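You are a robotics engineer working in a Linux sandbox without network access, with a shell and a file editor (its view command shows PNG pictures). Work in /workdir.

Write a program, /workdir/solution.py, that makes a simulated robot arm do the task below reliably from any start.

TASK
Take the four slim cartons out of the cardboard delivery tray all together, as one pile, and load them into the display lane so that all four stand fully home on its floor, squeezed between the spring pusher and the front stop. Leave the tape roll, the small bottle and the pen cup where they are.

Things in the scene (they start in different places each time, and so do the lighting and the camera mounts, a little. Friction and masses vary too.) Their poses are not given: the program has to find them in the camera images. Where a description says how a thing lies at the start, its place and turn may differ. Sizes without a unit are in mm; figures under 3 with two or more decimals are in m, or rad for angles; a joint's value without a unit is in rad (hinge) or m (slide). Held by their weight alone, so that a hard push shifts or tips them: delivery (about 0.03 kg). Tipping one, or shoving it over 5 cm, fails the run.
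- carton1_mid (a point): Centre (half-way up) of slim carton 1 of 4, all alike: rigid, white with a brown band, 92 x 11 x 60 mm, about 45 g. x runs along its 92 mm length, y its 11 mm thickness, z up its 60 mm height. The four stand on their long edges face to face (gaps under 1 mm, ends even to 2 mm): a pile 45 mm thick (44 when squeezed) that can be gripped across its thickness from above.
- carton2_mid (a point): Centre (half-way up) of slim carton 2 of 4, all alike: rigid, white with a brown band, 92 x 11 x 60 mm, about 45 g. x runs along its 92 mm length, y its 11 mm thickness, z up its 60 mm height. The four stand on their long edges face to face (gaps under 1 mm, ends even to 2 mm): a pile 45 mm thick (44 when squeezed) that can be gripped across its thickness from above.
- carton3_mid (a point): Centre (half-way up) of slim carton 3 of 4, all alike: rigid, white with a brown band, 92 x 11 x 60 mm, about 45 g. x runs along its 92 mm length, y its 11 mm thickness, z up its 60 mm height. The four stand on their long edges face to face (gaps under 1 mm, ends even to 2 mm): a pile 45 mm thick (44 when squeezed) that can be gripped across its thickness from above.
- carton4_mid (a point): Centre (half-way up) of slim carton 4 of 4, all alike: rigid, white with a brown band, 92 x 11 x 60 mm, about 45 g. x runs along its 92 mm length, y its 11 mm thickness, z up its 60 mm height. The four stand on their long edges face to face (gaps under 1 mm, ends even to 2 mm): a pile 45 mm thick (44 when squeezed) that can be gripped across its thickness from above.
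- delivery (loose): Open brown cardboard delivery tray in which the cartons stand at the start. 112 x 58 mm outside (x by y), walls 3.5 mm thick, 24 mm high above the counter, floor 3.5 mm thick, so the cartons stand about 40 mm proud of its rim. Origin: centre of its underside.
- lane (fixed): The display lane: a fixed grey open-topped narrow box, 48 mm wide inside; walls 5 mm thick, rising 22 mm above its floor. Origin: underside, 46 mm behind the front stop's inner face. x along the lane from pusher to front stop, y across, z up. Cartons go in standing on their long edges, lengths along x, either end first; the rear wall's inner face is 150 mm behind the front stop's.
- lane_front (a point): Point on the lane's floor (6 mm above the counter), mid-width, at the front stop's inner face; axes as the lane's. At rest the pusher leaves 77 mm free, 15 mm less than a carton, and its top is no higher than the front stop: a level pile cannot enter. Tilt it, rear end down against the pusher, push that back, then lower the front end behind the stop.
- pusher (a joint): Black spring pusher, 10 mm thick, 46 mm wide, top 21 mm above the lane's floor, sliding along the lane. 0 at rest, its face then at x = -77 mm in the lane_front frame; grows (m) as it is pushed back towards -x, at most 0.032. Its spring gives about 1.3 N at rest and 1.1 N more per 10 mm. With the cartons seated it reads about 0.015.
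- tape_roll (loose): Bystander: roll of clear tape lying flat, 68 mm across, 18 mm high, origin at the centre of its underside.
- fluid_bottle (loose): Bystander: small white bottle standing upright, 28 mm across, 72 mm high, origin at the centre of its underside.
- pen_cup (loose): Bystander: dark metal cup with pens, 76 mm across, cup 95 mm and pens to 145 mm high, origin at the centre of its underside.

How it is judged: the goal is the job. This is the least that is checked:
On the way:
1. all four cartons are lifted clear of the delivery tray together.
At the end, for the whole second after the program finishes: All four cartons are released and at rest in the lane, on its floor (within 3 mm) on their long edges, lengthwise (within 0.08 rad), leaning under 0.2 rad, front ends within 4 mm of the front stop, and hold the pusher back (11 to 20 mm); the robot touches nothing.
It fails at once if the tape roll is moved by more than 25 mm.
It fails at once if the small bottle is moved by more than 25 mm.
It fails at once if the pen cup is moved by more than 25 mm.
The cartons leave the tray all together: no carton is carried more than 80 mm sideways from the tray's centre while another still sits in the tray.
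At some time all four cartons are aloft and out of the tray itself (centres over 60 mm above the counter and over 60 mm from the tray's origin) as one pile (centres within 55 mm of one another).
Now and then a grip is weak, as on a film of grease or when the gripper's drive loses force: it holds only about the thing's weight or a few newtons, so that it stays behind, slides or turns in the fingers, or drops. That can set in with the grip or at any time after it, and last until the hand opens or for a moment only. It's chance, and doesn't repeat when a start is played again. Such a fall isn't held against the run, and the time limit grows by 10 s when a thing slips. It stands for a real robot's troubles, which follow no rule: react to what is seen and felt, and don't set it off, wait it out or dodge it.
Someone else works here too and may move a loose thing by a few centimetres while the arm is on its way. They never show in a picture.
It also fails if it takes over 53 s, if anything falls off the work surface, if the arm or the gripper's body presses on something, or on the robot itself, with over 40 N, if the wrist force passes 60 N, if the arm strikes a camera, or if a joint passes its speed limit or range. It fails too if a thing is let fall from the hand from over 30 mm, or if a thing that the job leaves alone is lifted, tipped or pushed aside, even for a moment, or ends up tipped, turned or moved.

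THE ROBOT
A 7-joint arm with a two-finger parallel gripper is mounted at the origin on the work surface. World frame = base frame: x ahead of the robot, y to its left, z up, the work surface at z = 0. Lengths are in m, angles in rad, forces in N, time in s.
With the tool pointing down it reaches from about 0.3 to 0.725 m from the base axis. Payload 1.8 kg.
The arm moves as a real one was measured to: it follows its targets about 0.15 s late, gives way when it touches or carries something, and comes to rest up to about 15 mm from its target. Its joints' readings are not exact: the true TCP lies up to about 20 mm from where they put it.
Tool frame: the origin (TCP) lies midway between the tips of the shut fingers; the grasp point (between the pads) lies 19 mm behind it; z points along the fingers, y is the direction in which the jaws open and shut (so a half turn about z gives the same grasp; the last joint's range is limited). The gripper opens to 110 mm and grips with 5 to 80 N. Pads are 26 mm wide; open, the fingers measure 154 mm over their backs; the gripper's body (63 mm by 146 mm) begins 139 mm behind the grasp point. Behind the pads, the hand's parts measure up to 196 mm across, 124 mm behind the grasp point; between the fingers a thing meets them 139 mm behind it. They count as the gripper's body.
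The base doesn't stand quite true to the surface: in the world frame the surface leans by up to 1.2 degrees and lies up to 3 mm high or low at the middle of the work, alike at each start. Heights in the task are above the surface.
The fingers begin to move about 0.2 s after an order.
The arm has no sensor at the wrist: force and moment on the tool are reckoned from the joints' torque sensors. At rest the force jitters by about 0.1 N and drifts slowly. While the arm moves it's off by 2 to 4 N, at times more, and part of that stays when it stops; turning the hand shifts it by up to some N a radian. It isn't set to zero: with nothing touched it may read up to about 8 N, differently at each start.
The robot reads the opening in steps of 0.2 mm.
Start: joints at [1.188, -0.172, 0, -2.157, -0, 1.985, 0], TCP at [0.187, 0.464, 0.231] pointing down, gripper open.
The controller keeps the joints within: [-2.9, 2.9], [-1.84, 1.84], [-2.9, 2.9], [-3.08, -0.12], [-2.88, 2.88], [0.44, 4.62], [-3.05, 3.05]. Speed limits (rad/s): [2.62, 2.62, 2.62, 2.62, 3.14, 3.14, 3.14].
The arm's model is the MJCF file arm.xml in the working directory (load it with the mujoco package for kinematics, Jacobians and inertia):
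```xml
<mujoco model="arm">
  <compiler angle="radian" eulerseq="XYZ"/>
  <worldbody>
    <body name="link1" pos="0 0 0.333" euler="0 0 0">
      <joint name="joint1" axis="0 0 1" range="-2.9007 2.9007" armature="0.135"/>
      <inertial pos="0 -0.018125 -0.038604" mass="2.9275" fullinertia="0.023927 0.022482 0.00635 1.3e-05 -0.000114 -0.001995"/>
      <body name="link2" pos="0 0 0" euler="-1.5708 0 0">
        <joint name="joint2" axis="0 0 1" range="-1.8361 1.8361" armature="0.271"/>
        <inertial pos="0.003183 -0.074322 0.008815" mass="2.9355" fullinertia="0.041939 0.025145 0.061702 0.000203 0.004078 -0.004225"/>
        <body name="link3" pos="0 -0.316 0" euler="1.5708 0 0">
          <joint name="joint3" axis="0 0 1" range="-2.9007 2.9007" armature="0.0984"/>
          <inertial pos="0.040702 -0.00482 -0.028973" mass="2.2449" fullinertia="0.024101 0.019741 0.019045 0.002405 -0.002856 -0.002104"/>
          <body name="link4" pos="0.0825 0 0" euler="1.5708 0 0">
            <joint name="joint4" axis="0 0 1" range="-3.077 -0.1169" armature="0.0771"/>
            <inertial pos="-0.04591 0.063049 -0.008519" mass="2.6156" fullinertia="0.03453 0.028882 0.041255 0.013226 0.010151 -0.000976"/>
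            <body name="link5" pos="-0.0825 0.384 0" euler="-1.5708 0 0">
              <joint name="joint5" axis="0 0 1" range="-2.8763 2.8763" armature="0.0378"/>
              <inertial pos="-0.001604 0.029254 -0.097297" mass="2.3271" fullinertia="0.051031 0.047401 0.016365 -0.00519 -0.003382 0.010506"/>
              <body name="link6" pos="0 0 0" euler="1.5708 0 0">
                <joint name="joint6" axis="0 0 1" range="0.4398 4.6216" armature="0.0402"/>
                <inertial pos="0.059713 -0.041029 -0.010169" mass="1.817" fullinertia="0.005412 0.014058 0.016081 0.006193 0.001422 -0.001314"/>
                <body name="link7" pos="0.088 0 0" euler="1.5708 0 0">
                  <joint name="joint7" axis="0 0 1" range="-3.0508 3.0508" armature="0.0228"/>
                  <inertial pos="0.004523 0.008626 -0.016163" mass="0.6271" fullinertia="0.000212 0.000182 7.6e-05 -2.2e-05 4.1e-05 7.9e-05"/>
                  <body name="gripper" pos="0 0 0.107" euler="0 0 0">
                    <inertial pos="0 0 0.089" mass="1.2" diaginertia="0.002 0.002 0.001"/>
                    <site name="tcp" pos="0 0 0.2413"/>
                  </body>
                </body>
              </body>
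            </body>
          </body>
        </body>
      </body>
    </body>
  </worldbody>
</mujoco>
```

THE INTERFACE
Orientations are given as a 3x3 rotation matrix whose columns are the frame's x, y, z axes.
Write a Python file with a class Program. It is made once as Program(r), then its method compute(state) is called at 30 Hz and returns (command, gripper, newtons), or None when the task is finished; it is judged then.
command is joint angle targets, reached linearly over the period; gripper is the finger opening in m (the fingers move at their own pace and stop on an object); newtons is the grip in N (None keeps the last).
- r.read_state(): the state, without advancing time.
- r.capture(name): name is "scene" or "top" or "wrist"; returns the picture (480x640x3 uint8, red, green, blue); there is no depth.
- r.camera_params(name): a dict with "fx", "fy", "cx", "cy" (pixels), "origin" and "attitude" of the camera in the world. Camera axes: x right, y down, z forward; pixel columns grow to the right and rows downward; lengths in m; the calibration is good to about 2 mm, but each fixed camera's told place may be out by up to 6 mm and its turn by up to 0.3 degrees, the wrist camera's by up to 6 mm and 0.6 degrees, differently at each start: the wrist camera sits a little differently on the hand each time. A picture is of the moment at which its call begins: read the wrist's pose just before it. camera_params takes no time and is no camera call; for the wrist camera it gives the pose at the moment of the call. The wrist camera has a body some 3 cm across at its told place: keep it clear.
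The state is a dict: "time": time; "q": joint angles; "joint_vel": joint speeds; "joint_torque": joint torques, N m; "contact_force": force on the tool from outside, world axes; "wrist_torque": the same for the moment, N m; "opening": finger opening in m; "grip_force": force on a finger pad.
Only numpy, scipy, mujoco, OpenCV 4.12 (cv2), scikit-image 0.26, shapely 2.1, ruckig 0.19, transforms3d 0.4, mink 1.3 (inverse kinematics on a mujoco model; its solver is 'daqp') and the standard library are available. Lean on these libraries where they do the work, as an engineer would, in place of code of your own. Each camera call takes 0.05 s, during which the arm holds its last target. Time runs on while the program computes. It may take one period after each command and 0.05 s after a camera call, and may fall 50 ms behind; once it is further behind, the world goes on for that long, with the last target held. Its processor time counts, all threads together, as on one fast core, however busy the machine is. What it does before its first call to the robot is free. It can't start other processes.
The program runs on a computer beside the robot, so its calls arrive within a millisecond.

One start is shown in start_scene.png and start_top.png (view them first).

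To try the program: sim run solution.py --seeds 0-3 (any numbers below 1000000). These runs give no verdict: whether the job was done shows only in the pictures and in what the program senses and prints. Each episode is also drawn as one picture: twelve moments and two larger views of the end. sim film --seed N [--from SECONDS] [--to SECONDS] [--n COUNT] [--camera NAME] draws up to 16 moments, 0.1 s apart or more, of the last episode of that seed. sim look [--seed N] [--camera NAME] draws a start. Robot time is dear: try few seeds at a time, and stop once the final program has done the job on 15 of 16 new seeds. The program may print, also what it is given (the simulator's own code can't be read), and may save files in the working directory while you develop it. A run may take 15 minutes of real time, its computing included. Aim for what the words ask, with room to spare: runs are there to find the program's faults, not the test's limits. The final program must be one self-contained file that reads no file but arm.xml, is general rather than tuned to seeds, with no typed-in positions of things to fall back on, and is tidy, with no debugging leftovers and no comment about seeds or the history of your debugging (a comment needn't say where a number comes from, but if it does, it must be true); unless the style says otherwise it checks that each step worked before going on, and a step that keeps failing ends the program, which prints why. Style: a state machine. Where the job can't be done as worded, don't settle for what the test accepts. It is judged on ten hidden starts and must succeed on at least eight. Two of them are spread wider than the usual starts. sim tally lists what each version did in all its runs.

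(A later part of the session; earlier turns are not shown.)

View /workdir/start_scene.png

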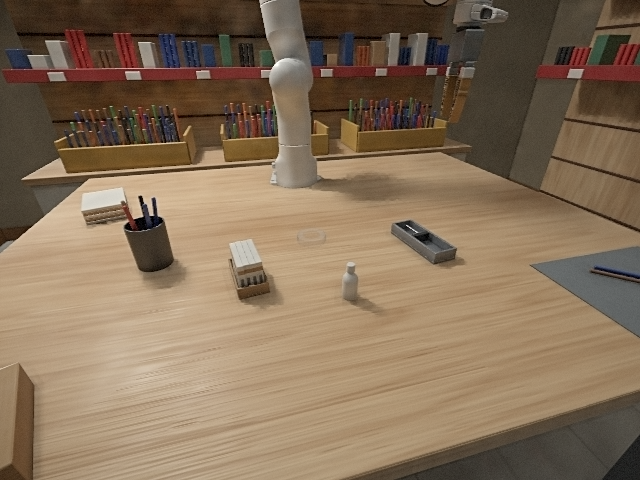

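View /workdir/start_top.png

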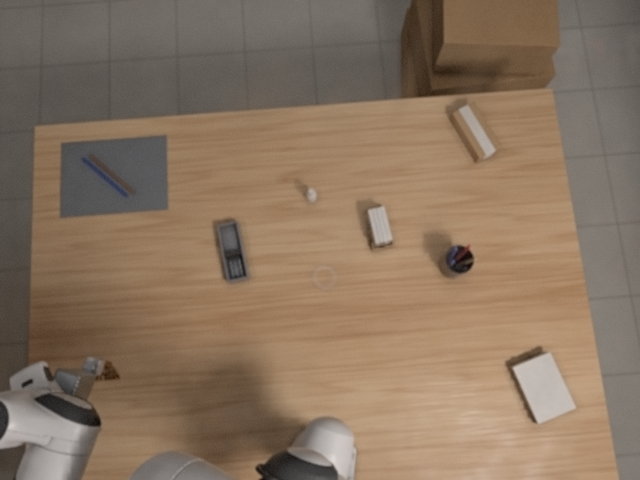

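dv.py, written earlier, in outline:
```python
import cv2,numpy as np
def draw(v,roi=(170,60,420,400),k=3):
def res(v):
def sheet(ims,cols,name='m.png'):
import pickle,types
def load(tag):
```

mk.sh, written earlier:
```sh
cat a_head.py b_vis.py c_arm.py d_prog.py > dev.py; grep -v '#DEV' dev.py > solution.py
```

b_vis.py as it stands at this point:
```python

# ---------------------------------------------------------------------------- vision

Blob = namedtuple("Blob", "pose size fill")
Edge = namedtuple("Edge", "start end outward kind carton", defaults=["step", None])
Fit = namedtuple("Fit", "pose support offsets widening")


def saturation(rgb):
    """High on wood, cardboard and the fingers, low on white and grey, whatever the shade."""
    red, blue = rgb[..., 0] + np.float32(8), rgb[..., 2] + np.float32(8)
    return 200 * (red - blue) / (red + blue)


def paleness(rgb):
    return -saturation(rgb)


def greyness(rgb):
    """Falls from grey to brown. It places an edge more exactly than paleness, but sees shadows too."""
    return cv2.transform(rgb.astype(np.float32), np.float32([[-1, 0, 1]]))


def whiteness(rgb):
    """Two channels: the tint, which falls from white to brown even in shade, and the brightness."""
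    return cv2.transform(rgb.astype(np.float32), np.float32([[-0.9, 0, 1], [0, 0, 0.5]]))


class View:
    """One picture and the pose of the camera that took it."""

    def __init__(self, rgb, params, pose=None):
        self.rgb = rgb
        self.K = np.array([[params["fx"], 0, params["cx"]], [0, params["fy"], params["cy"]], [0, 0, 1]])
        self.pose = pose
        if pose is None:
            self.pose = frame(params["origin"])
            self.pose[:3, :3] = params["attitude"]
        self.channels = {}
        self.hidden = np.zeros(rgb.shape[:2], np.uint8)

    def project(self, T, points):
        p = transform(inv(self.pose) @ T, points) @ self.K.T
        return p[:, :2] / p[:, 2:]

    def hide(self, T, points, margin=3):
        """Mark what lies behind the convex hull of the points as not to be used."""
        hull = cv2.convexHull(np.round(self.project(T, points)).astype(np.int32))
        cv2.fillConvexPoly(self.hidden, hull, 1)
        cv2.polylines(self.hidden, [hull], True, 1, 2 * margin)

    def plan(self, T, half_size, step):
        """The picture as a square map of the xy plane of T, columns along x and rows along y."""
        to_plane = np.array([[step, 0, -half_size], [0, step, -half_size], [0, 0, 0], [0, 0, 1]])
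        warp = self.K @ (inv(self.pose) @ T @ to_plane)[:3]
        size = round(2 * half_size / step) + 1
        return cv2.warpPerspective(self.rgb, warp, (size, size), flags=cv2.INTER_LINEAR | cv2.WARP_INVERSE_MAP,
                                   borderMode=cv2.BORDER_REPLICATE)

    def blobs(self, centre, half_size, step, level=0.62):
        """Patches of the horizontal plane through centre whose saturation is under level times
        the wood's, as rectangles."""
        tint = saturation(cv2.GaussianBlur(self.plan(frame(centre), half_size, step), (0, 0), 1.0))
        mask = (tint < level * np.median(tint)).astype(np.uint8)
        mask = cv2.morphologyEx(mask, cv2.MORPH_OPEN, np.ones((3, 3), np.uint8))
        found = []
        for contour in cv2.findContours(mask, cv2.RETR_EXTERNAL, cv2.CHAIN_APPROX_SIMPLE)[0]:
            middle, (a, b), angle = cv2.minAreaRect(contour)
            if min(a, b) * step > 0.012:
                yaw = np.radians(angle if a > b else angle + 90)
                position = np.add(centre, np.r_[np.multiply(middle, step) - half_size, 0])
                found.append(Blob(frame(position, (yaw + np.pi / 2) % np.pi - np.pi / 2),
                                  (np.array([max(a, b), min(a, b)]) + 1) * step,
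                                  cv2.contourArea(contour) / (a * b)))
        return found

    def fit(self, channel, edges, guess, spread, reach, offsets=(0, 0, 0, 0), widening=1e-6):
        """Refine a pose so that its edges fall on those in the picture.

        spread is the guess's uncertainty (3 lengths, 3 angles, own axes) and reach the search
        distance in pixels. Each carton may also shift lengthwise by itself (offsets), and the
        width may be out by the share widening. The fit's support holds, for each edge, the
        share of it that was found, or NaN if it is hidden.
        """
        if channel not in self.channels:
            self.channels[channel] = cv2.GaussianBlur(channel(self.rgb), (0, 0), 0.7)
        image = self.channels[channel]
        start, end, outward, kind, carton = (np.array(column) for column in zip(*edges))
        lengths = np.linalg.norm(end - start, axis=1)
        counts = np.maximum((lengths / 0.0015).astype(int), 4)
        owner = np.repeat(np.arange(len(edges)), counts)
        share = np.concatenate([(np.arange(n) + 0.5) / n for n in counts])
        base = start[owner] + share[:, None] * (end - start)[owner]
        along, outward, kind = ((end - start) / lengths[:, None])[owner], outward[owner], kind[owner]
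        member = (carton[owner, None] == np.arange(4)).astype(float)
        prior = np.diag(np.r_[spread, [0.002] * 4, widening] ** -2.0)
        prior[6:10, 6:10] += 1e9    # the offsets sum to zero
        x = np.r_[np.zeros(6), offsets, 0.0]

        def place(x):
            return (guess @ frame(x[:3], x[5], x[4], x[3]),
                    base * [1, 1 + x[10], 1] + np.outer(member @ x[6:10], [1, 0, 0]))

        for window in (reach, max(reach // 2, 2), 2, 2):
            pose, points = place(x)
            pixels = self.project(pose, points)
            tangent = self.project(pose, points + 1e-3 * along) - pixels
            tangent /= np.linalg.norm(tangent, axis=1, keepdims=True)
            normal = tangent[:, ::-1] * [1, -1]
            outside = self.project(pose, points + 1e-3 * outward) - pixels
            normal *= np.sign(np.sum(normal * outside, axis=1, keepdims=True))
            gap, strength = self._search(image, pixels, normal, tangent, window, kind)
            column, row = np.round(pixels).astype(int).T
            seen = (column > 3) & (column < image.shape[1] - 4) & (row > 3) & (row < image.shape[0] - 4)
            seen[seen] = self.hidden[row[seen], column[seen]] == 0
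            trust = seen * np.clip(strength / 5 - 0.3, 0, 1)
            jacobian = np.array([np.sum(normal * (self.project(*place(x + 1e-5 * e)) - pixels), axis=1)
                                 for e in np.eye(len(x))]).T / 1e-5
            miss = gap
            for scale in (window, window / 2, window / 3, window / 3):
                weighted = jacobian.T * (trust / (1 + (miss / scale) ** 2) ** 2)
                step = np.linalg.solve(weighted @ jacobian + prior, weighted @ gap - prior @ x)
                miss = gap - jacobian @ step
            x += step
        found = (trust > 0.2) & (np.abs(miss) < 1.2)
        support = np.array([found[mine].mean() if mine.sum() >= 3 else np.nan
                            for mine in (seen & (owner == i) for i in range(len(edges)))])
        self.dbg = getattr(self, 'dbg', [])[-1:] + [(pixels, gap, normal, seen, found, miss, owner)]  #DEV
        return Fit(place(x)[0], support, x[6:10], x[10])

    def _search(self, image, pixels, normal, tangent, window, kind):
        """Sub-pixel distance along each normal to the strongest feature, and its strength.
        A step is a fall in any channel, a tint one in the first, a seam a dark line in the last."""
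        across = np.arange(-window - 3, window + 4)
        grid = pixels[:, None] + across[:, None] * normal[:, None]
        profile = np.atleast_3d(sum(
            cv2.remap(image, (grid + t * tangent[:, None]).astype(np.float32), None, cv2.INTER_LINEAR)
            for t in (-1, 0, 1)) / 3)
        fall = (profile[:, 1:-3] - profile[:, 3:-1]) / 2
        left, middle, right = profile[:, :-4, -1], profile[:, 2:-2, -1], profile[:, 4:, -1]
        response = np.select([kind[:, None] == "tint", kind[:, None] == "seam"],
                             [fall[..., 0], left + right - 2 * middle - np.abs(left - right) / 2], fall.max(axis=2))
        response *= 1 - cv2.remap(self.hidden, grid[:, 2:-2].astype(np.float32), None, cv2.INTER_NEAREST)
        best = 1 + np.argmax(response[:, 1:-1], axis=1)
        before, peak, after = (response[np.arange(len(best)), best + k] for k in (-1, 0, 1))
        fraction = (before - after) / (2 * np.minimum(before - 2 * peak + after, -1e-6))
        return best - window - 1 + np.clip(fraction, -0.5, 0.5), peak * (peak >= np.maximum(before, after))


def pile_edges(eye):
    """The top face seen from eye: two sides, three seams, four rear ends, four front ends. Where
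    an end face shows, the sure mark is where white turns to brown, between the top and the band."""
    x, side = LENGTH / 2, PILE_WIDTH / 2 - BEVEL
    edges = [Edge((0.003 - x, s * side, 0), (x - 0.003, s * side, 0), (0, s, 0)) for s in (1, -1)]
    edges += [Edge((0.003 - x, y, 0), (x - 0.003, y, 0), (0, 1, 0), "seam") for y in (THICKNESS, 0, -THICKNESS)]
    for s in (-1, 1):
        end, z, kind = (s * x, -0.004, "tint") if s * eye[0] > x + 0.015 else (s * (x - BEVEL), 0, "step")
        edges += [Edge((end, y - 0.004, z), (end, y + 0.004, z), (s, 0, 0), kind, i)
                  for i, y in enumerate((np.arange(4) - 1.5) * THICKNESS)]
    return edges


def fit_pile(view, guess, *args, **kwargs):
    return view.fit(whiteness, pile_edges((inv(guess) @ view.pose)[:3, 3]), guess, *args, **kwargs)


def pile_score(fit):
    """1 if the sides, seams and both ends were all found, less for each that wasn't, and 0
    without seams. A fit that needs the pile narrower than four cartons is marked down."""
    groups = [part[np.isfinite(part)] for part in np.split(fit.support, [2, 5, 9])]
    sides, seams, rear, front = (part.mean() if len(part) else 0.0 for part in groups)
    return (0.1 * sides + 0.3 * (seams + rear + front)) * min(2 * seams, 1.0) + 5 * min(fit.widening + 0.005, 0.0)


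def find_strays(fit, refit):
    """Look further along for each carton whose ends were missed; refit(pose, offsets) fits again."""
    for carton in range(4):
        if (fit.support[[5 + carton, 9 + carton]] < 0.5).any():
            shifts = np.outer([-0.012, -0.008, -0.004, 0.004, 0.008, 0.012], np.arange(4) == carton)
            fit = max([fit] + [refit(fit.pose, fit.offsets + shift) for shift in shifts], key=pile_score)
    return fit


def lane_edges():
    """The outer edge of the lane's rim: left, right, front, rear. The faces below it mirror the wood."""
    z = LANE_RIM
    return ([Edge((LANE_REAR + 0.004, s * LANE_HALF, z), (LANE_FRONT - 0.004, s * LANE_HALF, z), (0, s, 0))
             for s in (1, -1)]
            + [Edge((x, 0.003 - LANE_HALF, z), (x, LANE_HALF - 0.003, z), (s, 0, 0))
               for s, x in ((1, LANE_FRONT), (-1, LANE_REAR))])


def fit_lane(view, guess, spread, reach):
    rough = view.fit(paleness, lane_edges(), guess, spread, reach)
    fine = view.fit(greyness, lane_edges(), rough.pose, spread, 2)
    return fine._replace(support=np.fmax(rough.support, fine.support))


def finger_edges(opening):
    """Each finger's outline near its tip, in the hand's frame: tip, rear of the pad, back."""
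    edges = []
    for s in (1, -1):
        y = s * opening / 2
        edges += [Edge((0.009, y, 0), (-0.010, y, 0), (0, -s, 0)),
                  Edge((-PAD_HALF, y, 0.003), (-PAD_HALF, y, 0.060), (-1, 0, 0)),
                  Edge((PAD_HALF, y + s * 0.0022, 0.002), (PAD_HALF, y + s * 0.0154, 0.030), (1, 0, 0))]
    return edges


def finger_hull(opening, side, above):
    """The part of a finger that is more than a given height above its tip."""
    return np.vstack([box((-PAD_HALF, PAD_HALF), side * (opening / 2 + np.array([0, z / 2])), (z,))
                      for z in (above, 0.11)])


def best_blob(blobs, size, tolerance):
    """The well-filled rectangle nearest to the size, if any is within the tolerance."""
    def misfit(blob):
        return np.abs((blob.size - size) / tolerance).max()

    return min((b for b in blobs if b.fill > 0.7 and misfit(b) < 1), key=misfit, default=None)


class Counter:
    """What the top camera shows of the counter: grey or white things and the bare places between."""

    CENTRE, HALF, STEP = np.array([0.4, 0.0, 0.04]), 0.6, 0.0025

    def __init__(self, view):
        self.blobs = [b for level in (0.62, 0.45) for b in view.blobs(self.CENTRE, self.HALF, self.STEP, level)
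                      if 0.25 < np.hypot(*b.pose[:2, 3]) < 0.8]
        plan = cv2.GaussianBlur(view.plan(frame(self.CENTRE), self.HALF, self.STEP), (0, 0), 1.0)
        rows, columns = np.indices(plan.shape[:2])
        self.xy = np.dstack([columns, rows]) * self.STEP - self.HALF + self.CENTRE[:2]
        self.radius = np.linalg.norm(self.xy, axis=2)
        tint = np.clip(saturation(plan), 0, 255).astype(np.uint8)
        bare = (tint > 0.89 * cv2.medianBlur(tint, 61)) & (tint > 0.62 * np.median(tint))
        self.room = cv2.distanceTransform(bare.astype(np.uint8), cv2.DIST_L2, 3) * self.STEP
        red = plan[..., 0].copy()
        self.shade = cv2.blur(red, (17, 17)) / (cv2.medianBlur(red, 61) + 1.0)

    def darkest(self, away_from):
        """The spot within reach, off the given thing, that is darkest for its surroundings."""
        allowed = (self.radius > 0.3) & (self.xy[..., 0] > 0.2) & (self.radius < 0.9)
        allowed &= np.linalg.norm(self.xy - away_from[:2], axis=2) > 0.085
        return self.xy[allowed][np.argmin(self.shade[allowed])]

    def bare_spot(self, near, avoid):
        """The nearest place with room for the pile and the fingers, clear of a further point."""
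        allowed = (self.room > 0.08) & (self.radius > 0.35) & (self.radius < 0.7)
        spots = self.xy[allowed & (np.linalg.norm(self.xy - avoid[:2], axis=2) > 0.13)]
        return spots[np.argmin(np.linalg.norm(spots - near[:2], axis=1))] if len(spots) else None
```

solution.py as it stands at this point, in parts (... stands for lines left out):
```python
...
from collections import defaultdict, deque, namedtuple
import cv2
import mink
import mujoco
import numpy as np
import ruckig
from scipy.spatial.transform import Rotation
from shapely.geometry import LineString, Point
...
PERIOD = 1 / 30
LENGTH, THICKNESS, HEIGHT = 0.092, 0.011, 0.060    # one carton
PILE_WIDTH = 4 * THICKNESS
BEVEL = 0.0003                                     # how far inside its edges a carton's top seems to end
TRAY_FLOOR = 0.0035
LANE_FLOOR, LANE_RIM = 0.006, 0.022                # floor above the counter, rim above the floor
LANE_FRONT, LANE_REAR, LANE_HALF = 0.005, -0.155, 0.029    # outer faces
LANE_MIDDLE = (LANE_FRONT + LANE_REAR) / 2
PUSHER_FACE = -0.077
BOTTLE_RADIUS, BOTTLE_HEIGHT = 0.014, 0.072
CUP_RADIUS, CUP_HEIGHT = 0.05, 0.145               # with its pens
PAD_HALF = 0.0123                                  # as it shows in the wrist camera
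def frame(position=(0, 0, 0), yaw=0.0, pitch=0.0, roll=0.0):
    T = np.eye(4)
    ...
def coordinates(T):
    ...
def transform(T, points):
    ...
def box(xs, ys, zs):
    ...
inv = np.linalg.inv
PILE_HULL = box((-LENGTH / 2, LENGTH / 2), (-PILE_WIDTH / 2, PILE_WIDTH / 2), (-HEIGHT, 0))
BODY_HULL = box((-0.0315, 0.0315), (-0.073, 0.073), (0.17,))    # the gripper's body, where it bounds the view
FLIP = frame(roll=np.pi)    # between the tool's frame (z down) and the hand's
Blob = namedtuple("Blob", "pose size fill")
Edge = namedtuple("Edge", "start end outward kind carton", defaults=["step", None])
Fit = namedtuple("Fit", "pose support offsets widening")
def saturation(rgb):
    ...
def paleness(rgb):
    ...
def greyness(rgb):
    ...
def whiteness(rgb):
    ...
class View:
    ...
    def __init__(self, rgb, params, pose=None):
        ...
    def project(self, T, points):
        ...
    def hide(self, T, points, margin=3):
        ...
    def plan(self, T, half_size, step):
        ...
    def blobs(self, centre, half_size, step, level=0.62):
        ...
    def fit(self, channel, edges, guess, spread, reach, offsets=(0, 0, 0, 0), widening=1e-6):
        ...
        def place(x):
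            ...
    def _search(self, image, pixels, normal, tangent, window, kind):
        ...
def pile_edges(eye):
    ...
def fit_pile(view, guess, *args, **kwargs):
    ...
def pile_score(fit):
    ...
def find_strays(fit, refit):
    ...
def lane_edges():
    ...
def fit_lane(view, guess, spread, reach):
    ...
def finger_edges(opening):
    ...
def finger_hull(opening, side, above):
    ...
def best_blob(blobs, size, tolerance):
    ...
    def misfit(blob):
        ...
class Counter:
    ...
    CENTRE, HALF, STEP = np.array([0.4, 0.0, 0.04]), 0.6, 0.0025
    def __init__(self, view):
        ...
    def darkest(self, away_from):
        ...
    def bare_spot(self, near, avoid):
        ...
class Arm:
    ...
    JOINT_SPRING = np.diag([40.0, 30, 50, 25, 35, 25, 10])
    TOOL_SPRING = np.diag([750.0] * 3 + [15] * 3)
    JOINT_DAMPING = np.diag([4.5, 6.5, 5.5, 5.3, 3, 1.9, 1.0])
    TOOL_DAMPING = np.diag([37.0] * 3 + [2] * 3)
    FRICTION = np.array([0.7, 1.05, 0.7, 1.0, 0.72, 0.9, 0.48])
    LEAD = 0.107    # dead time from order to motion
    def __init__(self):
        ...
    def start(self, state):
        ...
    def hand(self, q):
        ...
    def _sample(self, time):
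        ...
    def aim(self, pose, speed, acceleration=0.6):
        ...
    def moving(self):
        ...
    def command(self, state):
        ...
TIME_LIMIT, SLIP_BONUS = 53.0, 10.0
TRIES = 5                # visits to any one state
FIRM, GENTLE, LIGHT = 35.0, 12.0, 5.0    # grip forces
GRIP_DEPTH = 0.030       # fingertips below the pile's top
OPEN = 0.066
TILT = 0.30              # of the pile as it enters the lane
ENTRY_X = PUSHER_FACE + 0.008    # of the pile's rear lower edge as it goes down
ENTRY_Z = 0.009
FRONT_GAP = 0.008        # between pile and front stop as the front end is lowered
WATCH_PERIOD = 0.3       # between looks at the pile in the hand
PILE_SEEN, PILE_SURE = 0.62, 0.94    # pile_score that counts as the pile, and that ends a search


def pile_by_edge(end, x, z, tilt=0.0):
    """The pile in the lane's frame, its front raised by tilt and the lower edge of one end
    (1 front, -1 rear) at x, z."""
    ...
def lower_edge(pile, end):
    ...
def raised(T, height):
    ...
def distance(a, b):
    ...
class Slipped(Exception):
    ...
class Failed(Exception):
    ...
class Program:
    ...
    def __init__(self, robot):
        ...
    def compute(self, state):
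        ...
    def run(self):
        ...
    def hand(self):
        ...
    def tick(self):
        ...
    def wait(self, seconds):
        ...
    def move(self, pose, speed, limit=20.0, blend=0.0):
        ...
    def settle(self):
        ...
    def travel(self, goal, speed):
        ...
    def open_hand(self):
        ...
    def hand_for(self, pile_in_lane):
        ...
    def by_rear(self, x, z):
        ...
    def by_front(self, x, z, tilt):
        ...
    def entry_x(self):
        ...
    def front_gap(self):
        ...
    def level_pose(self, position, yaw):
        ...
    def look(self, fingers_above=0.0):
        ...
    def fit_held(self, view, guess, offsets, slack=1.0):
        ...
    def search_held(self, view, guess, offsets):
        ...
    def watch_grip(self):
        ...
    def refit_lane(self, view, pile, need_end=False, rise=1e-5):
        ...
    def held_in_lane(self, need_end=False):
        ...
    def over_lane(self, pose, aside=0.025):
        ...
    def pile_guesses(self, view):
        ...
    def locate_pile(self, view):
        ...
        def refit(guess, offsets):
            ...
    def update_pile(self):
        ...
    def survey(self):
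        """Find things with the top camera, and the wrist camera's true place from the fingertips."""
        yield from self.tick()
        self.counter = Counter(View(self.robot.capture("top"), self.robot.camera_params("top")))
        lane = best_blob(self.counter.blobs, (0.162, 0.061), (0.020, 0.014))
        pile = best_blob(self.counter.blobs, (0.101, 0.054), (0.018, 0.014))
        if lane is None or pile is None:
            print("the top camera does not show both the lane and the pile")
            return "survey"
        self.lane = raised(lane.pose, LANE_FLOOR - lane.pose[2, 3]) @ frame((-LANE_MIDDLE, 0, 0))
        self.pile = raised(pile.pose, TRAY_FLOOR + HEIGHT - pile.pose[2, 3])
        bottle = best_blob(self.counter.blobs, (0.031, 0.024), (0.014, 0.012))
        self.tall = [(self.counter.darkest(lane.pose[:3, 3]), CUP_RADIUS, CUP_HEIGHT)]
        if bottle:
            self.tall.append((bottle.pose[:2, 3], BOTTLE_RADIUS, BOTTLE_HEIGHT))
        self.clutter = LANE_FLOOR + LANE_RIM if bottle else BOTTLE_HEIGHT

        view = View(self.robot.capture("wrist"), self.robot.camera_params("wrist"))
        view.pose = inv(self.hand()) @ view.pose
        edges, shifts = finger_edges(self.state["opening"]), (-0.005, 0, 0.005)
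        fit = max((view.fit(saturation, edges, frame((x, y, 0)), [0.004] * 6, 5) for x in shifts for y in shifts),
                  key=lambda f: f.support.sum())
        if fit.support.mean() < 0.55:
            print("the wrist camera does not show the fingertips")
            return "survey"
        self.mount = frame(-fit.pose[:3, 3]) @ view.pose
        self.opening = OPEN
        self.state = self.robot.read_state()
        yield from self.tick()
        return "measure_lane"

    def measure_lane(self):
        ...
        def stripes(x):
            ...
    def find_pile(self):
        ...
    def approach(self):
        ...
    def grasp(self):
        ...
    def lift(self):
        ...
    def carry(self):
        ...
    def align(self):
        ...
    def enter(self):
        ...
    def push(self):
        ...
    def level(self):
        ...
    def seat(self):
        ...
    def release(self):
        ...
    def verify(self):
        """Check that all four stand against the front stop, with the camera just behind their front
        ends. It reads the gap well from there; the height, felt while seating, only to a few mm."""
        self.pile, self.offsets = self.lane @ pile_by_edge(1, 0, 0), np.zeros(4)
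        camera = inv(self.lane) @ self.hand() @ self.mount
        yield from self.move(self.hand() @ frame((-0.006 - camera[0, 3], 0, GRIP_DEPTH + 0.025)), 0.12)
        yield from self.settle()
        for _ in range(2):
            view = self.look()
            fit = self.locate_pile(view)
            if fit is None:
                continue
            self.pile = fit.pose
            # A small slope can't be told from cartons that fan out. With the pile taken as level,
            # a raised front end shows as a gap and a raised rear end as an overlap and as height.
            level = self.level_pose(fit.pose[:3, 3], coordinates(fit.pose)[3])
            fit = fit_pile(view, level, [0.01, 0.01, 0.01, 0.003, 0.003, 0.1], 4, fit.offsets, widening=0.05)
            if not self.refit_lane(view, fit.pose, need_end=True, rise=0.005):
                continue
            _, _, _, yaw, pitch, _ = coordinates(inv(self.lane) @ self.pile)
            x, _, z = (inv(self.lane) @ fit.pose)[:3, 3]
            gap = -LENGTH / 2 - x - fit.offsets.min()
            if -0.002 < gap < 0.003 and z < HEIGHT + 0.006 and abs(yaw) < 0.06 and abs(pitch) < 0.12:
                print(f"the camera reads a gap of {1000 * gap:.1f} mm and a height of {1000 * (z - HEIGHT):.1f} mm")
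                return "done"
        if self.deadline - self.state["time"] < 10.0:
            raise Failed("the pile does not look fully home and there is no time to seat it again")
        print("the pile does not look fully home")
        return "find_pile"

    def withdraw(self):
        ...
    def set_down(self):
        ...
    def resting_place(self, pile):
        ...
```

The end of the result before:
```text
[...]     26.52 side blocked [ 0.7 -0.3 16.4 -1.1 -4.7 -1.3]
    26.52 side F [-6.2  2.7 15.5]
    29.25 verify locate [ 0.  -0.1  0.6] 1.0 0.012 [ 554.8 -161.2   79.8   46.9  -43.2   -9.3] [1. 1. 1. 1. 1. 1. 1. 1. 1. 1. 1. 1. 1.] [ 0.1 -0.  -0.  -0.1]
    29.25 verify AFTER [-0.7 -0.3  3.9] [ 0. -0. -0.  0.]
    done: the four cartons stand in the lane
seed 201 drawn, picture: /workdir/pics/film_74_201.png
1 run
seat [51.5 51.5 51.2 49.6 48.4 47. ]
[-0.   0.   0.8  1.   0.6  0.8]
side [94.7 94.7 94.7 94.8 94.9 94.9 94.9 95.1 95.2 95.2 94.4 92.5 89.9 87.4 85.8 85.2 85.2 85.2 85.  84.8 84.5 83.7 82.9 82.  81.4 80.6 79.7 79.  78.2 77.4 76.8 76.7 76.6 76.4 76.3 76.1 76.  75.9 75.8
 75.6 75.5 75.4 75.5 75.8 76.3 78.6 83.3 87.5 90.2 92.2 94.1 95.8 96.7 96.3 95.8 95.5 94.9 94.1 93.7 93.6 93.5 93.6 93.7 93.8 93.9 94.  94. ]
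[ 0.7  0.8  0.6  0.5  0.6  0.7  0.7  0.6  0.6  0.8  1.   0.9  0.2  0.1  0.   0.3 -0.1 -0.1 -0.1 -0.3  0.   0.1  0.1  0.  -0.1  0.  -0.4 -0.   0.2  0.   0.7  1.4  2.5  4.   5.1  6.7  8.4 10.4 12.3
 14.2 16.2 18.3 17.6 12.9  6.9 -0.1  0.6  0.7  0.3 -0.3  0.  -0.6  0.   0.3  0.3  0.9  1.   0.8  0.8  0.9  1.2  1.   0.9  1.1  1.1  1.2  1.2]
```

```bash
cd /workdir && python - <<'E'
p='d_prog.py';s=open(p).read()
s=s.replace('''WATCH_PERIOD = 0.3 ''','''LOOMING = 0.003          # how much too high the white pile reads against the dark lane
WATCH_PERIOD = 0.3 ''')
s=s.replace('''            gap = -LENGTH / 2 - x - fit.offsets.min()
''','''            gap, height = -LENGTH / 2 - x - fit.offsets.min(), z - HEIGHT - LOOMING
''')
s=s.replace("and z < HEIGHT + 0.006 and abs(yaw)","and height < 0.003 and abs(yaw)").replace("{1000 * (z - HEIGHT):.1f}","{1000 * height:.1f}")
open(p,'w').write(s)
E
sh mk.sh; awk 'length>120' solution.py; sed -n '/def verify/,/def withdraw/p' solution.py; sim run solution.py --seeds 300-307 | grep -v "drawn\|printed"
```

```text
    def verify(self):
        """Check that all four stand against the front stop, with the camera just behind their front
        ends. It reads the gap well from there; the height, felt while seating, only to a few mm."""
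        self.pile, self.offsets = self.lane @ pile_by_edge(1, 0, 0), np.zeros(4)
        camera = inv(self.lane) @ self.hand() @ self.mount
        yield from self.move(self.hand() @ frame((-0.006 - camera[0, 3], 0, GRIP_DEPTH + 0.025)), 0.12)
        yield from self.settle()
        for _ in range(2):
            view = self.look()
            fit = self.locate_pile(view)
            if fit is None:
                continue
            self.pile = fit.pose
            # A small slope can't be told from cartons that fan out. With the pile taken as level,
            # a raised front end shows as a gap and a raised rear end as an overlap and as height.
            level = self.level_pose(fit.pose[:3, 3], coordinates(fit.pose)[3])
            fit = fit_pile(view, level, [0.01, 0.01, 0.01, 0.003, 0.003, 0.1], 4, fit.offsets, widening=0.05)
            if not self.refit_lane(view, fit.pose, need_end=True, rise=0.005):
                continue
            _, _, _, yaw, pitch, _ = coordinates(inv(self.lane) @ self.pile)
            x, _, z = (inv(self.lane) @ fit.pose)[:3, 3]
            gap, height = -LENGTH / 2 - x - fit.offsets.min(), z - HEIGHT - LOOMING
            if -0.002 < gap < 0.003 and height < 0.003 and abs(yaw) < 0.06 and abs(pitch) < 0.12:
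                print(f"the camera reads a gap of {1000 * gap:.1f} mm and a height of {1000 * height:.1f} mm")
                return "done"
        if self.deadline - self.state["time"] < 10.0:
            raise Failed("the pile does not look fully home and there is no time to seat it again")
        print("the pile does not look fully home")
        return "find_pile"

    def withdraw(self):
seed 300: ran (24.15 s, 0.13 s of it while the program computed)
  peaks (forces smoothed over 0.04 s; joint_speed as a share of its limit): {'wrist_N': 5.54, 'joint_speed': 0.52}
    the top camera does not show both the lane and the pile
    the top camera does not show both the lane and the pile
    the top camera does not show both the lane and the pile
    the top camera does not show both the lane and the pile
    the camera reads a gap of 1.0 mm and a height of -0.1 mm
    done: the four cartons stand in the lane
seed 301: ran (22.78 s, 0.13 s of it while the program computed)
  peaks (forces smoothed over 0.04 s; joint_speed as a share of its limit): {'wrist_N': 5.19, 'joint_speed': 0.4}
    the camera reads a gap of -0.1 mm and a height of -1.1 mm
    done: the four cartons stand in the lane
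seed 302: ran (21.21 s, 0.06 s of it while the program computed)
  peaks (forces smoothed over 0.04 s; joint_speed as a share of its limit): {'wrist_N': 5.95, 'joint_speed': 0.42}
    the camera reads a gap of 0.5 mm and a height of -0.3 mm
    done: the four cartons stand in the lane
seed 303: ran (21.42 s)
  peaks (forces smoothed over 0.04 s; joint_speed as a share of its limit): {'wrist_N': 5.28, 'joint_speed': 0.44}
    the camera reads a gap of 0.4 mm and a height of 0.3 mm
    done: the four cartons stand in the lane
seed 304: ran (23.8 s)
  peaks (forces smoothed over 0.04 s; joint_speed as a share of its limit): {'wrist_N': 5.91, 'joint_speed': 0.65}
    the camera reads a gap of -0.2 mm and a height of -0.6 mm
    done: the four cartons stand in the lane
seed 305: ran (22.95 s, 0.05 s of it while the program computed)
  peaks (forces smoothed over 0.04 s; joint_speed as a share of its limit): {'wrist_N': 5.72, 'joint_speed': 0.44}
    the camera reads a gap of 0.0 mm and a height of -1.1 mm
    done: the four cartons stand in the lane
seed 306: ran (21.47 s, 0.11 s of it while the program computed)
  peaks (forces smoothed over 0.04 s; joint_speed as a share of its limit): {'wrist_N': 4.85, 'joint_speed': 0.39}
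    the camera reads a gap of 0.3 mm and a height of -0.4 mm
    done: the four cartons stand in the lane
seed 307: ran (23.96 s, 0.11 s of it while the program computed)
  peaks (forces smoothed over 0.04 s; joint_speed as a share of its limit): {'wrist_N': 7.07, 'joint_speed': 0.49}
    the camera reads a gap of -0.6 mm and a height of -0.7 mm
    done: the four cartons stand in the lane
8 run
```

```bash
cd /workdir && ls; ls pics | grep -v film | head -50; ls d | head; sim look --seed 300 --camera top
```

```text
a_head.py
arm.xml
b_vis.py
c_arm.py
c_tune.py
d
d_prog.py
dev.py
dv.py
f1.py
f2.py
f3.py
f4.py
f5.py
f6.py
f7.py
f8.py
g.npy
inj.py
m.png
m2.png
mk.sh
mkinj.sh
o.txt
o1.txt
o2.txt
o3.txt
o4.txt
o5.txt
p0.py
p1.py
p2.py
p2full.py
pics
side.py
solution.py
start_scene.png
start_top.png
sur.npy
surro.py
sv.py
t1.py
t10.py
t11.py
t12.py
t13.py
t2.py
t3.py
t4.py
t5.py
t6.py
t7.py
t8.py
t9.py
tri.py
tune.py
vt.py
look_1.png
look_2.png
look_3.png
look_4.png
look_5.png
look_6.png
look_7.png
p1_-290.pkl
p1_95.pkl
p2.pkl
run_585_-176.pkl
run_590_-145.pkl
run_600_221.pkl
run_x.pkl
start_1799223616019.pkl
start_1799223616123.pkl
start_1799223654760.pkl
picture: /workdir/pics/look_8.png
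```

```bash
cd /workdir && cat > grab.py <<'E'
import pickle,time
class Program:
    def __init__(s,r): s.r=r;s.n=0;s.o=[]
    def compute(s,st):
        s.n+=1
        if s.n>1: s.o.append(s.r.capture('top'))
        if s.n==4:
            p=s.r.camera_params('top');pickle.dump((s.o,p),open(f"d/top_{time.time():.3f}.pkl",'wb'));return None
        return st['q'],st['opening'],None
E
sim run grab.py --seeds 300 | tail -3; cat > tp.py <<'E'
exec(open('a_head.py').read()+open('b_vis.py').read())
import pickle,glob
np.set_printoptions(precision=1,suppress=True,linewidth=200)
ims,p=pickle.load(open(sorted(glob.glob('d/top_*'))[0],'rb'))
for im in ims:
    c=Counter(View(im,p));print()
    for b in c.blobs: print(b.pose[:2,3]*1e3,b.size*1e3,round(b.fill,2))
v=View(im,p);pl=v.plan(frame(c.CENTRE),c.HALF,c.STEP);t=saturation(cv2.GaussianBlur(pl,(0,0),1.));t=t/np.median(t)
g=np.dstack([(t<.62)*255,(t<.45)*255,np.clip(t*150,0,255)]).astype('u1')
cv2.imwrite('m.png',cv2.resize(np.hstack([pl[60:420,140:420,::-1],g[60:420,140:420]]),None,fx=3,fy=3))
E
python tp.py
```

View /workdir/m.png

```text
  peaks (forces smoothed over 0.04 s; joint_speed as a share of its limit): {'wrist_N': 0.07, 'joint_speed': 0.0}
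seed 300 drawn, picture: /workdir/pics/film_83_300.png
1 run

[257.5 551.3] [40.  37.5] 0.81
[ 21.3 562.5] [445.   77.5] 0.66
[405.  247.5] [52.5 47.5] 0.83
[482.3 236.1] [91.3 54.7] 0.81
[652.5 -23.7] [32.5 25. ] 0.78
[ 581.3 -172.6] [103.7  56.9] 0.89
[ 371.8 -437.9] [59.4 33.7] 0.67
[ 115.4 -574.9] [156.  101.3] 0.73
[218.8 592.5] [45.  17.5] 0.71
[257.5 553.8] [27.5 25. ] 0.79
[ -6.2 563.8] [390.  75.] 0.58
[401.3 247.5] [27.5 20. ] 0.81
[488.8 236.3] [60. 35.] 0.88
[653.8 -23.7] [25. 15.] 0.88
[ 581.6 -173.4] [97.9 50.7] 0.89
[ 371.7 -438.7] [55.2 27.5] 0.69
[ 115.9 -575.9] [151.2  97.1] 0.74

[257.5 551.3] [40.  37.5] 0.8
[ 21.3 562.5] [445.   77.5] 0.67
[405.  248.8] [52.5 50. ] 0.82
[481.7 235.1] [93.8 55.5] 0.8
[652.5 -23.7] [32.5 25. ] 0.79
[ 581.3 -172.7] [103.2  56.8] 0.9
[ 372.3 -437.8] [60.1 33. ] 0.67
[ 115.3 -575.2] [156.3 100.8] 0.74
[217.5 592.5] [47.5 17.5] 0.69
[260.  553.8] [27.5 25. ] 0.79
[ -6.2 563.8] [390.  75.] 0.59
[401.3 247.5] [27.5 20. ] 0.79
[491.3 236.3] [60. 35.] 0.82
[653.8 -23.7] [25. 15.] 0.89
[ 581.9 -172.8] [98.  50.8] 0.9
[ 371.5 -438. ] [55.8 28. ] 0.65
[ 115.8 -575.1] [152.2  96.6] 0.73

[257.5 551.3] [40.  37.5] 0.8
[ 21.3 562.5] [445.   77.5] 0.67
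[403.8 248.8] [55. 50.] 0.78
[485.1 235.5] [86.8 55.5] 0.83
[652.5 -23.7] [32.5 25. ] 0.8
[ 581.3 -172.5] [103.2  57.3] 0.9
[ 373.3 -438.5] [59.5 33.8] 0.68
[ 115.3 -574.9] [156.5 100.7] 0.74
[218.8 592.5] [45.  17.5] 0.72
[258.8 553.8] [25. 25.] 0.81
[ -7.5 563.8] [387.5  75. ] 0.59
[398.8 247.5] [27.5 25. ] 0.7
[488.8 237.5] [60.  37.5] 0.82
[653.8 -23.7] [25. 15.] 0.9
[ 581.5 -173.1] [97.8 51. ] 0.9
[ 371.3 -438.3] [55.2 28. ] 0.67
[ 115.7 -575. ] [152.2  96.9] 0.73
```

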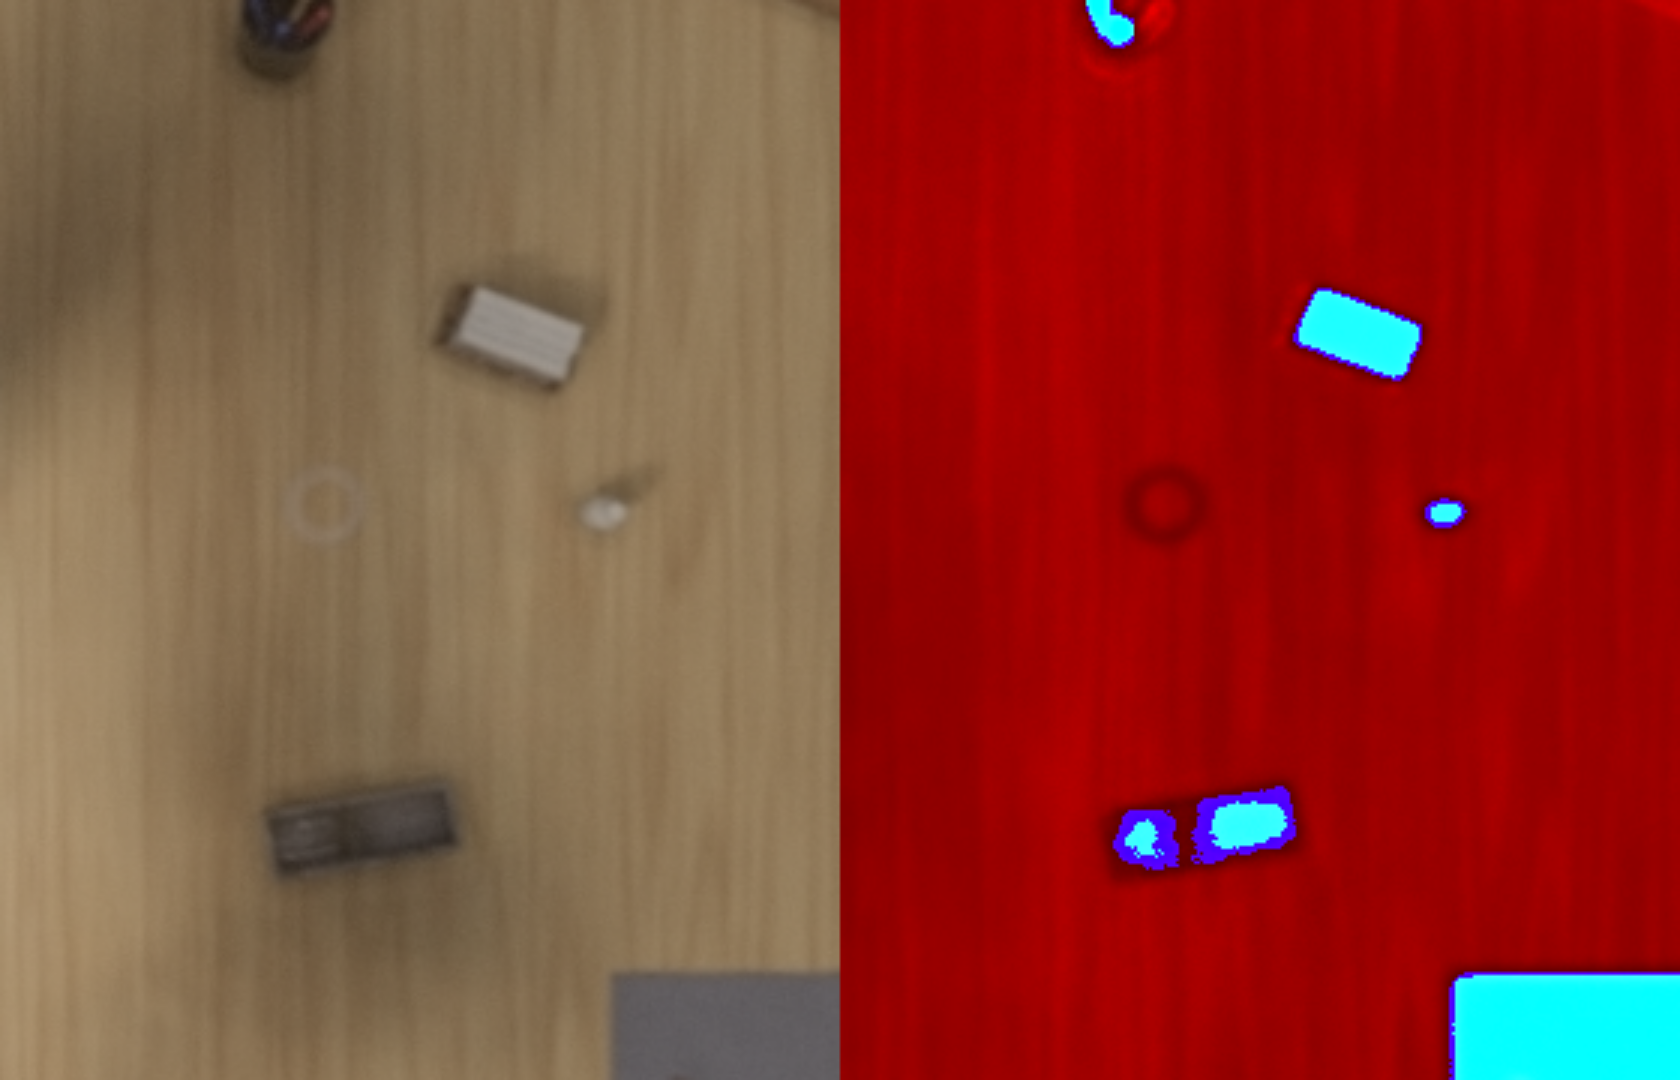

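```bash
cd /workdir && sed -i 's/s.n==4/s.n==2/' grab.py && sim run grab.py --seeds 400-415 | tail -1; ls d/start_* | wc -l; cat > tp.py <<'E'
exec(open('a_head.py').read()+open('b_vis.py').read())
import pickle,glob
from dv import sheet
np.set_printoptions(precision=0,suppress=True,linewidth=200)
o=[]
for f in sorted(glob.glob('d/top_*')):
    ims,p=pickle.load(open(f,'rb'));v=View(ims[0],p);C=Counter;row='';row2=''
    for lv in(.85,.78,.7,.62,.45):
        bl=[b for b in v.blobs(C.CENTRE,C.HALF,C.STEP,lv) if .25<np.hypot(*b.pose[:2,3])<.8]
        l=best_blob(bl,(.162,.061),(.02,.014));q=best_blob(bl,(.101,.054),(.018,.014))
        row+=f"{str(l.size*1e3) if l else '-':12s}";row2+=f"{str(q.size*1e3) if q else '-':12s}"
    print(row,'|',row2)
E
python tp.py
```

```text
16 run
11
[168.  67.] [164.  63.] [159.  60.] -           -            | [111.  65.] [108.  62.] [105.  60.] [104.  57.] [98. 51.]   
[171.  73.] [169.  69.] [165.  66.] [163.  62.] [156.  55.]  | [112.  62.] [108.  58.] [105.  58.] [103.  55.] [98. 50.]   
[170.  74.] [168.  70.] [164.  66.] [161.  63.] [153.  53.]  | [107.  62.] [106.  60.] [103.  57.] [101.  55.] [95. 51.]   
[171.  73.] [169.  70.] [167.  68.] [165.  66.] [160.  61.]  | [110.  58.] [104.  56.] [103.  55.] [100.  52.] [95. 47.]   
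[169.  70.] [166.  68.] [162.  65.] [159.  62.] -            | [109.  63.] [106.  59.] [104.  57.] [103.  55.] [98. 50.]   
[170.  70.] [168.  67.] [165.  64.] [163.  62.] [157.  56.]  | [113.  64.] [110.  61.] [108.  57.] [106.  55.] [100.  49.] 
[171.  71.] [168.  69.] [166.  67.] [161.  65.] [158.  60.]  | [95. 63.]   [92. 61.]   [109.  57.] [108.  55.] [103.  50.] 
[173.  75.] [170.  68.] [168.  64.] [162.  60.] [155.  52.]  | [106.  57.] [104.  55.] [101.  53.] [99. 51.]   [93. 46.]   
[170.  70.] [165.  68.] [165.  65.] [162.  62.] [158.  58.]  | [114.  60.] [111.  58.] [109.  56.] [105.  55.] [100.  50.] 
-           [170.  71.] [167.  67.] [164.  64.] [159.  59.]  | [109.  60.] [107.  58.] [104.  56.] [102.  54.] [97. 49.]   
[173.  74.] [169.  67.] [165.  64.] [161.  61.] -            | [111.  61.] [108.  58.] [106.  56.] [102.  54.] [97. 49.]   
[173.  52.] [168.  71.] [162.  68.] [161.  64.] [156.  58.]  | -           [110.  65.] [103.  58.] [100.  55.] [95. 48.]   
[171.  74.] [169.  71.] [167.  67.] [164.  65.] [157.  59.]  | [112.  59.] [108.  57.] [107.  55.] [105.  53.] [99. 48.]   
[173.  74.] [170.  70.] [167.  66.] [165.  63.] [159.  58.]  | [108.  65.] [106.  63.] [104.  61.] [102.  58.] [96. 52.]   
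[168.  68.] [165.  65.] [162.  62.] [160.  60.] [152.  52.]  | [110.  63.] [108.  61.] [106.  59.] [104.  56.] [100.  52.] 
[172.  69.] [170.  67.] [168.  64.] [165.  61.] [159.  57.]  | -           [105.  65.] [104.  61.] [103.  58.] [100.  53.] 
[171.  71.] [168.  65.] [164.  63.] [162.  59.] [152.  52.]  | [116.  63.] [113.  61.] [111.  59.] [109.  56.] [103.  53.]
```

```bash
cd /workdir && python - <<'E'
p='b_vis.py';s=open(p).read()
a=s.index("    def blobs(self");b=s.index("    def fit(self, channel")
s=s[:a]+'''    def blobs(self, centre, half_size, step):
        """Patches of the horizontal plane through centre that are less saturated than the wood, as
        rectangles. Several thresholds are tried, so a thing may be listed more than once."""
        plan = cv2.GaussianBlur(self.plan(frame(centre), half_size, step), (0, 0), 1.0)
        tint, blue = saturation(plan), plan[..., 2]
        wood_tint, wood_blue = np.median(tint), np.median(blue)
        found = []
        for level in (0.76, 0.62, 0.45):
            mask = (tint < level * wood_tint).astype(np.uint8)
            mask = cv2.morphologyEx(mask, cv2.MORPH_OPEN, np.ones((3, 3), np.uint8))
            for contour in cv2.findContours(mask, cv2.RETR_EXTERNAL, cv2.CHAIN_APPROX_SIMPLE)[0]:
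                middle, (a, b), angle = cv2.minAreaRect(contour)
                if min(a, b) * step > 0.012:
                    yaw = np.radians(angle if a > b else angle + 90)
                    position = np.add(centre, np.r_[np.multiply(middle, step) - half_size, 0])
                    found.append(Blob(frame(position, (yaw + np.pi / 2) % np.pi - np.pi / 2),
                                      (np.array([max(a, b), min(a, b)]) + 1) * step,
                                      cv2.contourArea(contour) / (a * b),
                                      cv2.getRectSubPix(blue, (5, 5), middle).mean() / wood_blue))
        return found

'''+s[b:]
s=s.replace('"pose size fill")','"pose size fill brightness")    # brightness as a multiple of the wood\'s')
s=s.replace('''        self.blobs = [b for level in (0.62, 0.45) for b in view.blobs(self.CENTRE, self.HALF, self.STEP, level)
                      if 0.25 < np.hypot(*b.pose[:2, 3]) < 0.8]
''','''        self.blobs = [b for b in view.blobs(self.CENTRE, self.HALF, self.STEP) if 0.25 < np.hypot(*b.pose[:2, 3]) < 0.8]
''')
open(p,'w').write(s)
E
cat > tp.py <<'E'
exec(open('a_head.py').read()+open('b_vis.py').read())
import pickle,glob,time
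np.set_printoptions(precision=0,suppress=True,linewidth=200)
def show(c,size,tol):
    return ' '.join(f"({b.pose[0,3]*1e3:.0f},{b.pose[1,3]*1e3:.0f} {b.brightness:.2f})" for b in c.blobs if best_blob([b],size,tol))
for f in sorted(glob.glob('d/top_*')):
    ims,p=pickle.load(open(f,'rb'));t=time.time();c=Counter(View(ims[0],p));t=time.time()-t
    print(f'{t:.2f} L',show(c,(.162,.061),(.02,.014)),'\n     P',show(c,(.101,.054),(.018,.014)),'\n     B',show(c,(0.031, 0.024), (0.014, 0.012)))
E
python tp.py
```

```text
0.04 L (451,242 0.55) 
     P (581,-173 1.54) (482,236 0.74) (581,-173 1.54) (582,-173 1.54) 
     B (34,461 1.45) (653,-24 1.46) (653,-24 1.46) (219,593 0.83) (258,554 0.82) (401,248 0.74) (654,-24 1.46)
0.04 L (566,155 0.80) (566,154 0.80) (566,153 0.79) 
     P (442,-145 1.64) (442,-146 1.64) (442,-146 1.64) 
     B (680,35 1.50) (681,35 1.50) (261,565 1.05) (681,35 1.50)
0.03 L (550,-132 0.91) (549,-132 0.89) (547,-130 0.86) 
     P (484,84 1.61) (484,84 1.61) (483,85 1.61) 
     B (649,9 1.42) (650,9 1.45) (651,9 1.49)
0.03 L (594,145 0.82) (593,145 0.80) (593,146 0.79) 
     P (433,-200 1.61) (431,-200 1.60) (431,-199 1.60) 
     B (673,-22 1.41) (673,-22 1.41) (674,-21 1.42)
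0.03 L (592,228 0.78) (590,229 0.76) 
     P (453,-135 1.65) (452,-135 1.65) (452,-135 1.65) 
     B (658,-36 1.37) (659,-36 1.41)
0.03 L (418,244 0.44) (418,244 0.44) (418,243 0.44) 
     P (633,-207 1.57) (634,-206 1.57) (634,-207 1.57) 
     B (609,-29 1.54) (609,-29 1.54) (610,-27 1.54)
0.03 L (399,-120 0.76) (399,-120 0.76) (400,-120 0.79) 
     P (575,163 1.78) (464,-498 0.36) (575,161 1.78) (575,161 1.78) 
     B (223,404 1.41) (688,-11 1.47) (689,-11 1.48) (263,559 0.89) (689,-10 1.50)
0.03 L (600,-140 0.86) (600,-141 0.87) (599,-140 0.84) 
     P (544,169 1.48) (544,170 1.48) (544,170 1.48) 
     B (602,45 1.25) (605,45 1.35)
0.04 L (479,-332 0.82) (478,-332 0.78) (478,-332 0.78) 
     P (536,191 1.84) (537,191 1.84) (537,190 1.84) 
     B (684,0 1.48) (685,1 1.56)
0.04 L (411,-110 0.76) (412,-111 0.77) (412,-111 0.77) 
     P (469,180 1.54) (471,-522 0.66) (469,180 1.54) (469,180 1.54) 
     B (131,426 1.43) (105,429 1.44) (592,-19 1.57) (592,-19 1.57) (261,555 0.89) (592,-19 1.57)
0.04 L (446,-159 0.79) (444,-158 0.75) 
     P (645,181 1.64) (645,180 1.65) (645,180 1.65) 
     B (620,-27 1.26) (622,-27 1.34)
0.03 L (-117,578 1.10) (479,-138 0.69) (479,-139 0.69) (479,-140 0.69) 
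     P (533,288 1.66) (531,286 1.66) (531,285 1.66) 
     B (658,49 1.38) (659,49 1.40)
0.03 L (496,148 0.60) (496,148 0.60) (496,149 0.62) 
     P (484,-85 1.52) (484,-84 1.51) (484,-84 1.51) 
     B (641,6 1.53) (641,6 1.53) (643,6 1.53)
0.03 L (512,-158 0.80) (511,-157 0.78) (511,-155 0.75) 
     P (623,186 1.49) (624,187 1.49) (623,187 1.49) 
     B (650,14 1.31) (651,14 1.33) (244,594 0.92)
0.03 L (426,-66 0.76) (426,-66 0.76) (425,-68 0.75) 
     P (472,217 1.83) (472,217 1.83) (472,217 1.83) 
     B (608,25 1.61) (608,25 1.61) (608,25 1.61)
0.03 L (596,-89 0.51) (596,-90 0.52) (596,-90 0.51) 
     P (444,213 1.71) (444,212 1.71) (443,213 1.72) 
     B (605,13 1.40) (605,13 1.40) (268,571 0.78) (608,14 1.39)
0.03 L (491,-128 0.76) (491,-127 0.76) (490,-127 0.74) 
     P (524,229 1.58) (524,230 1.58) (525,230 1.58) 
     B (711,-21 1.39) (711,-20 1.38) (267,559 0.77) (712,-21 1.39)
```

```bash
cd /workdir && python - <<'E'
p='b_vis.py';s=open(p).read()
s=s.replace('''        self.blobs = [b for b in view.blobs(self.CENTRE, self.HALF, self.STEP) if 0.25 < np.hypot(*b.pose[:2, 3]) < 0.8]
''','''        blobs = [b for b in view.blobs(self.CENTRE, self.HALF, self.STEP) if 0.25 < np.hypot(*b.pose[:2, 3]) < 0.8]
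        self.white = [b for b in blobs if b.brightness > 1.1]
        self.grey = [b for b in blobs if b.brightness <= 1.1]
''')
open(p,'w').write(s)
p='d_prog.py';s=open(p).read()
s=s.replace("lane = best_blob(self.counter.blobs,","lane = best_blob(self.counter.grey,").replace("pile = best_blob(self.counter.blobs,","pile = best_blob(self.counter.white,")
a=s.index("        bottle = best_blob(self.counter.blobs");b=s.index("        view = View(self.robot.capture(\"wrist\"), self.robot.camera_params")
s=s[:a]+'''        bottles = [b.pose[:2, 3] for b in self.counter.white if best_blob([b], (0.031, 0.024), (0.014, 0.012))
                   and np.linalg.norm((b.pose - self.hand())[:2, 3]) > 0.2]    # nearer ones are parts of the arm
        self.tall = [(self.counter.darkest(lane.pose[:3, 3]), CUP_RADIUS, CUP_HEIGHT)]
        self.tall += [(place, BOTTLE_RADIUS, BOTTLE_HEIGHT) for place in bottles]
        self.clutter = LANE_FLOOR + LANE_RIM if bottles else BOTTLE_HEIGHT

'''+s[b:]
open(p,'w').write(s)
E
sh mk.sh; awk 'length>120' solution.py; grep -n "counter.blobs" solution.py; sim run solution.py --seeds 300,500-507 | grep -v "drawn\|printed"
```

```text
seed 300: ran (24.27 s, 0.15 s of it while the program computed)
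  peaks (forces smoothed over 0.04 s; joint_speed as a share of its limit): {'wrist_N': 6.37, 'joint_speed': 0.58}
    the camera reads a gap of 0.7 mm and a height of 0.5 mm
    done: the four cartons stand in the lane
seed 500: ran (20.6 s, 0.05 s of it while the program computed)
  peaks (forces smoothed over 0.04 s; joint_speed as a share of its limit): {'wrist_N': 5.4, 'joint_speed': 0.69}
    the camera reads a gap of 0.6 mm and a height of 0.4 mm
    done: the four cartons stand in the lane
seed 501: ran (24.46 s, 0.17 s of it while the program computed)
  peaks (forces smoothed over 0.04 s; joint_speed as a share of its limit): {'wrist_N': 4.82, 'joint_speed': 0.44}
    the camera reads a gap of 0.2 mm and a height of 0.6 mm
    done: the four cartons stand in the lane
seed 502: ran (23.27 s, 0.11 s of it while the program computed)
  peaks (forces smoothed over 0.04 s; joint_speed as a share of its limit): {'wrist_N': 5.59, 'joint_speed': 0.62}
    the camera reads a gap of 0.0 mm and a height of -0.6 mm
    done: the four cartons stand in the lane
seed 503: ran (22.83 s, 0.28 s of it while the program computed)
  peaks (forces smoothed over 0.04 s; joint_speed as a share of its limit): {'wrist_N': 6.4, 'joint_speed': 0.37}
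    the camera reads a gap of 0.4 mm and a height of -0.3 mm
    done: the four cartons stand in the lane
seed 504: ran (21.97 s, 0.06 s of it while the program computed)
  peaks (forces smoothed over 0.04 s; joint_speed as a share of its limit): {'wrist_N': 5.51, 'joint_speed': 0.45}
    the camera reads a gap of 0.3 mm and a height of -0.9 mm
    done: the four cartons stand in the lane
seed 505: ran (22.92 s, 0.12 s of it while the program computed)
  peaks (forces smoothed over 0.04 s; joint_speed as a share of its limit): {'wrist_N': 5.67, 'joint_speed': 0.36}
    the camera reads a gap of 0.1 mm and a height of 0.2 mm
    done: the four cartons stand in the lane
seed 506: ran (25.67 s, 0.09 s of it while the program computed)
  peaks (forces smoothed over 0.04 s; joint_speed as a share of its limit): {'wrist_N': 6.22, 'joint_speed': 0.46}
    the camera reads a gap of 1.0 mm and a height of 1.6 mm
    done: the four cartons stand in the lane
seed 507: ran (21.6 s, 0.13 s of it while the program computed)
  peaks (forces smoothed over 0.04 s; joint_speed as a share of its limit): {'wrist_N': 4.83, 'joint_speed': 0.51}
    the camera reads a gap of 0.5 mm and a height of 1.0 mm
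    done: the four cartons stand in the lane
9 run
```

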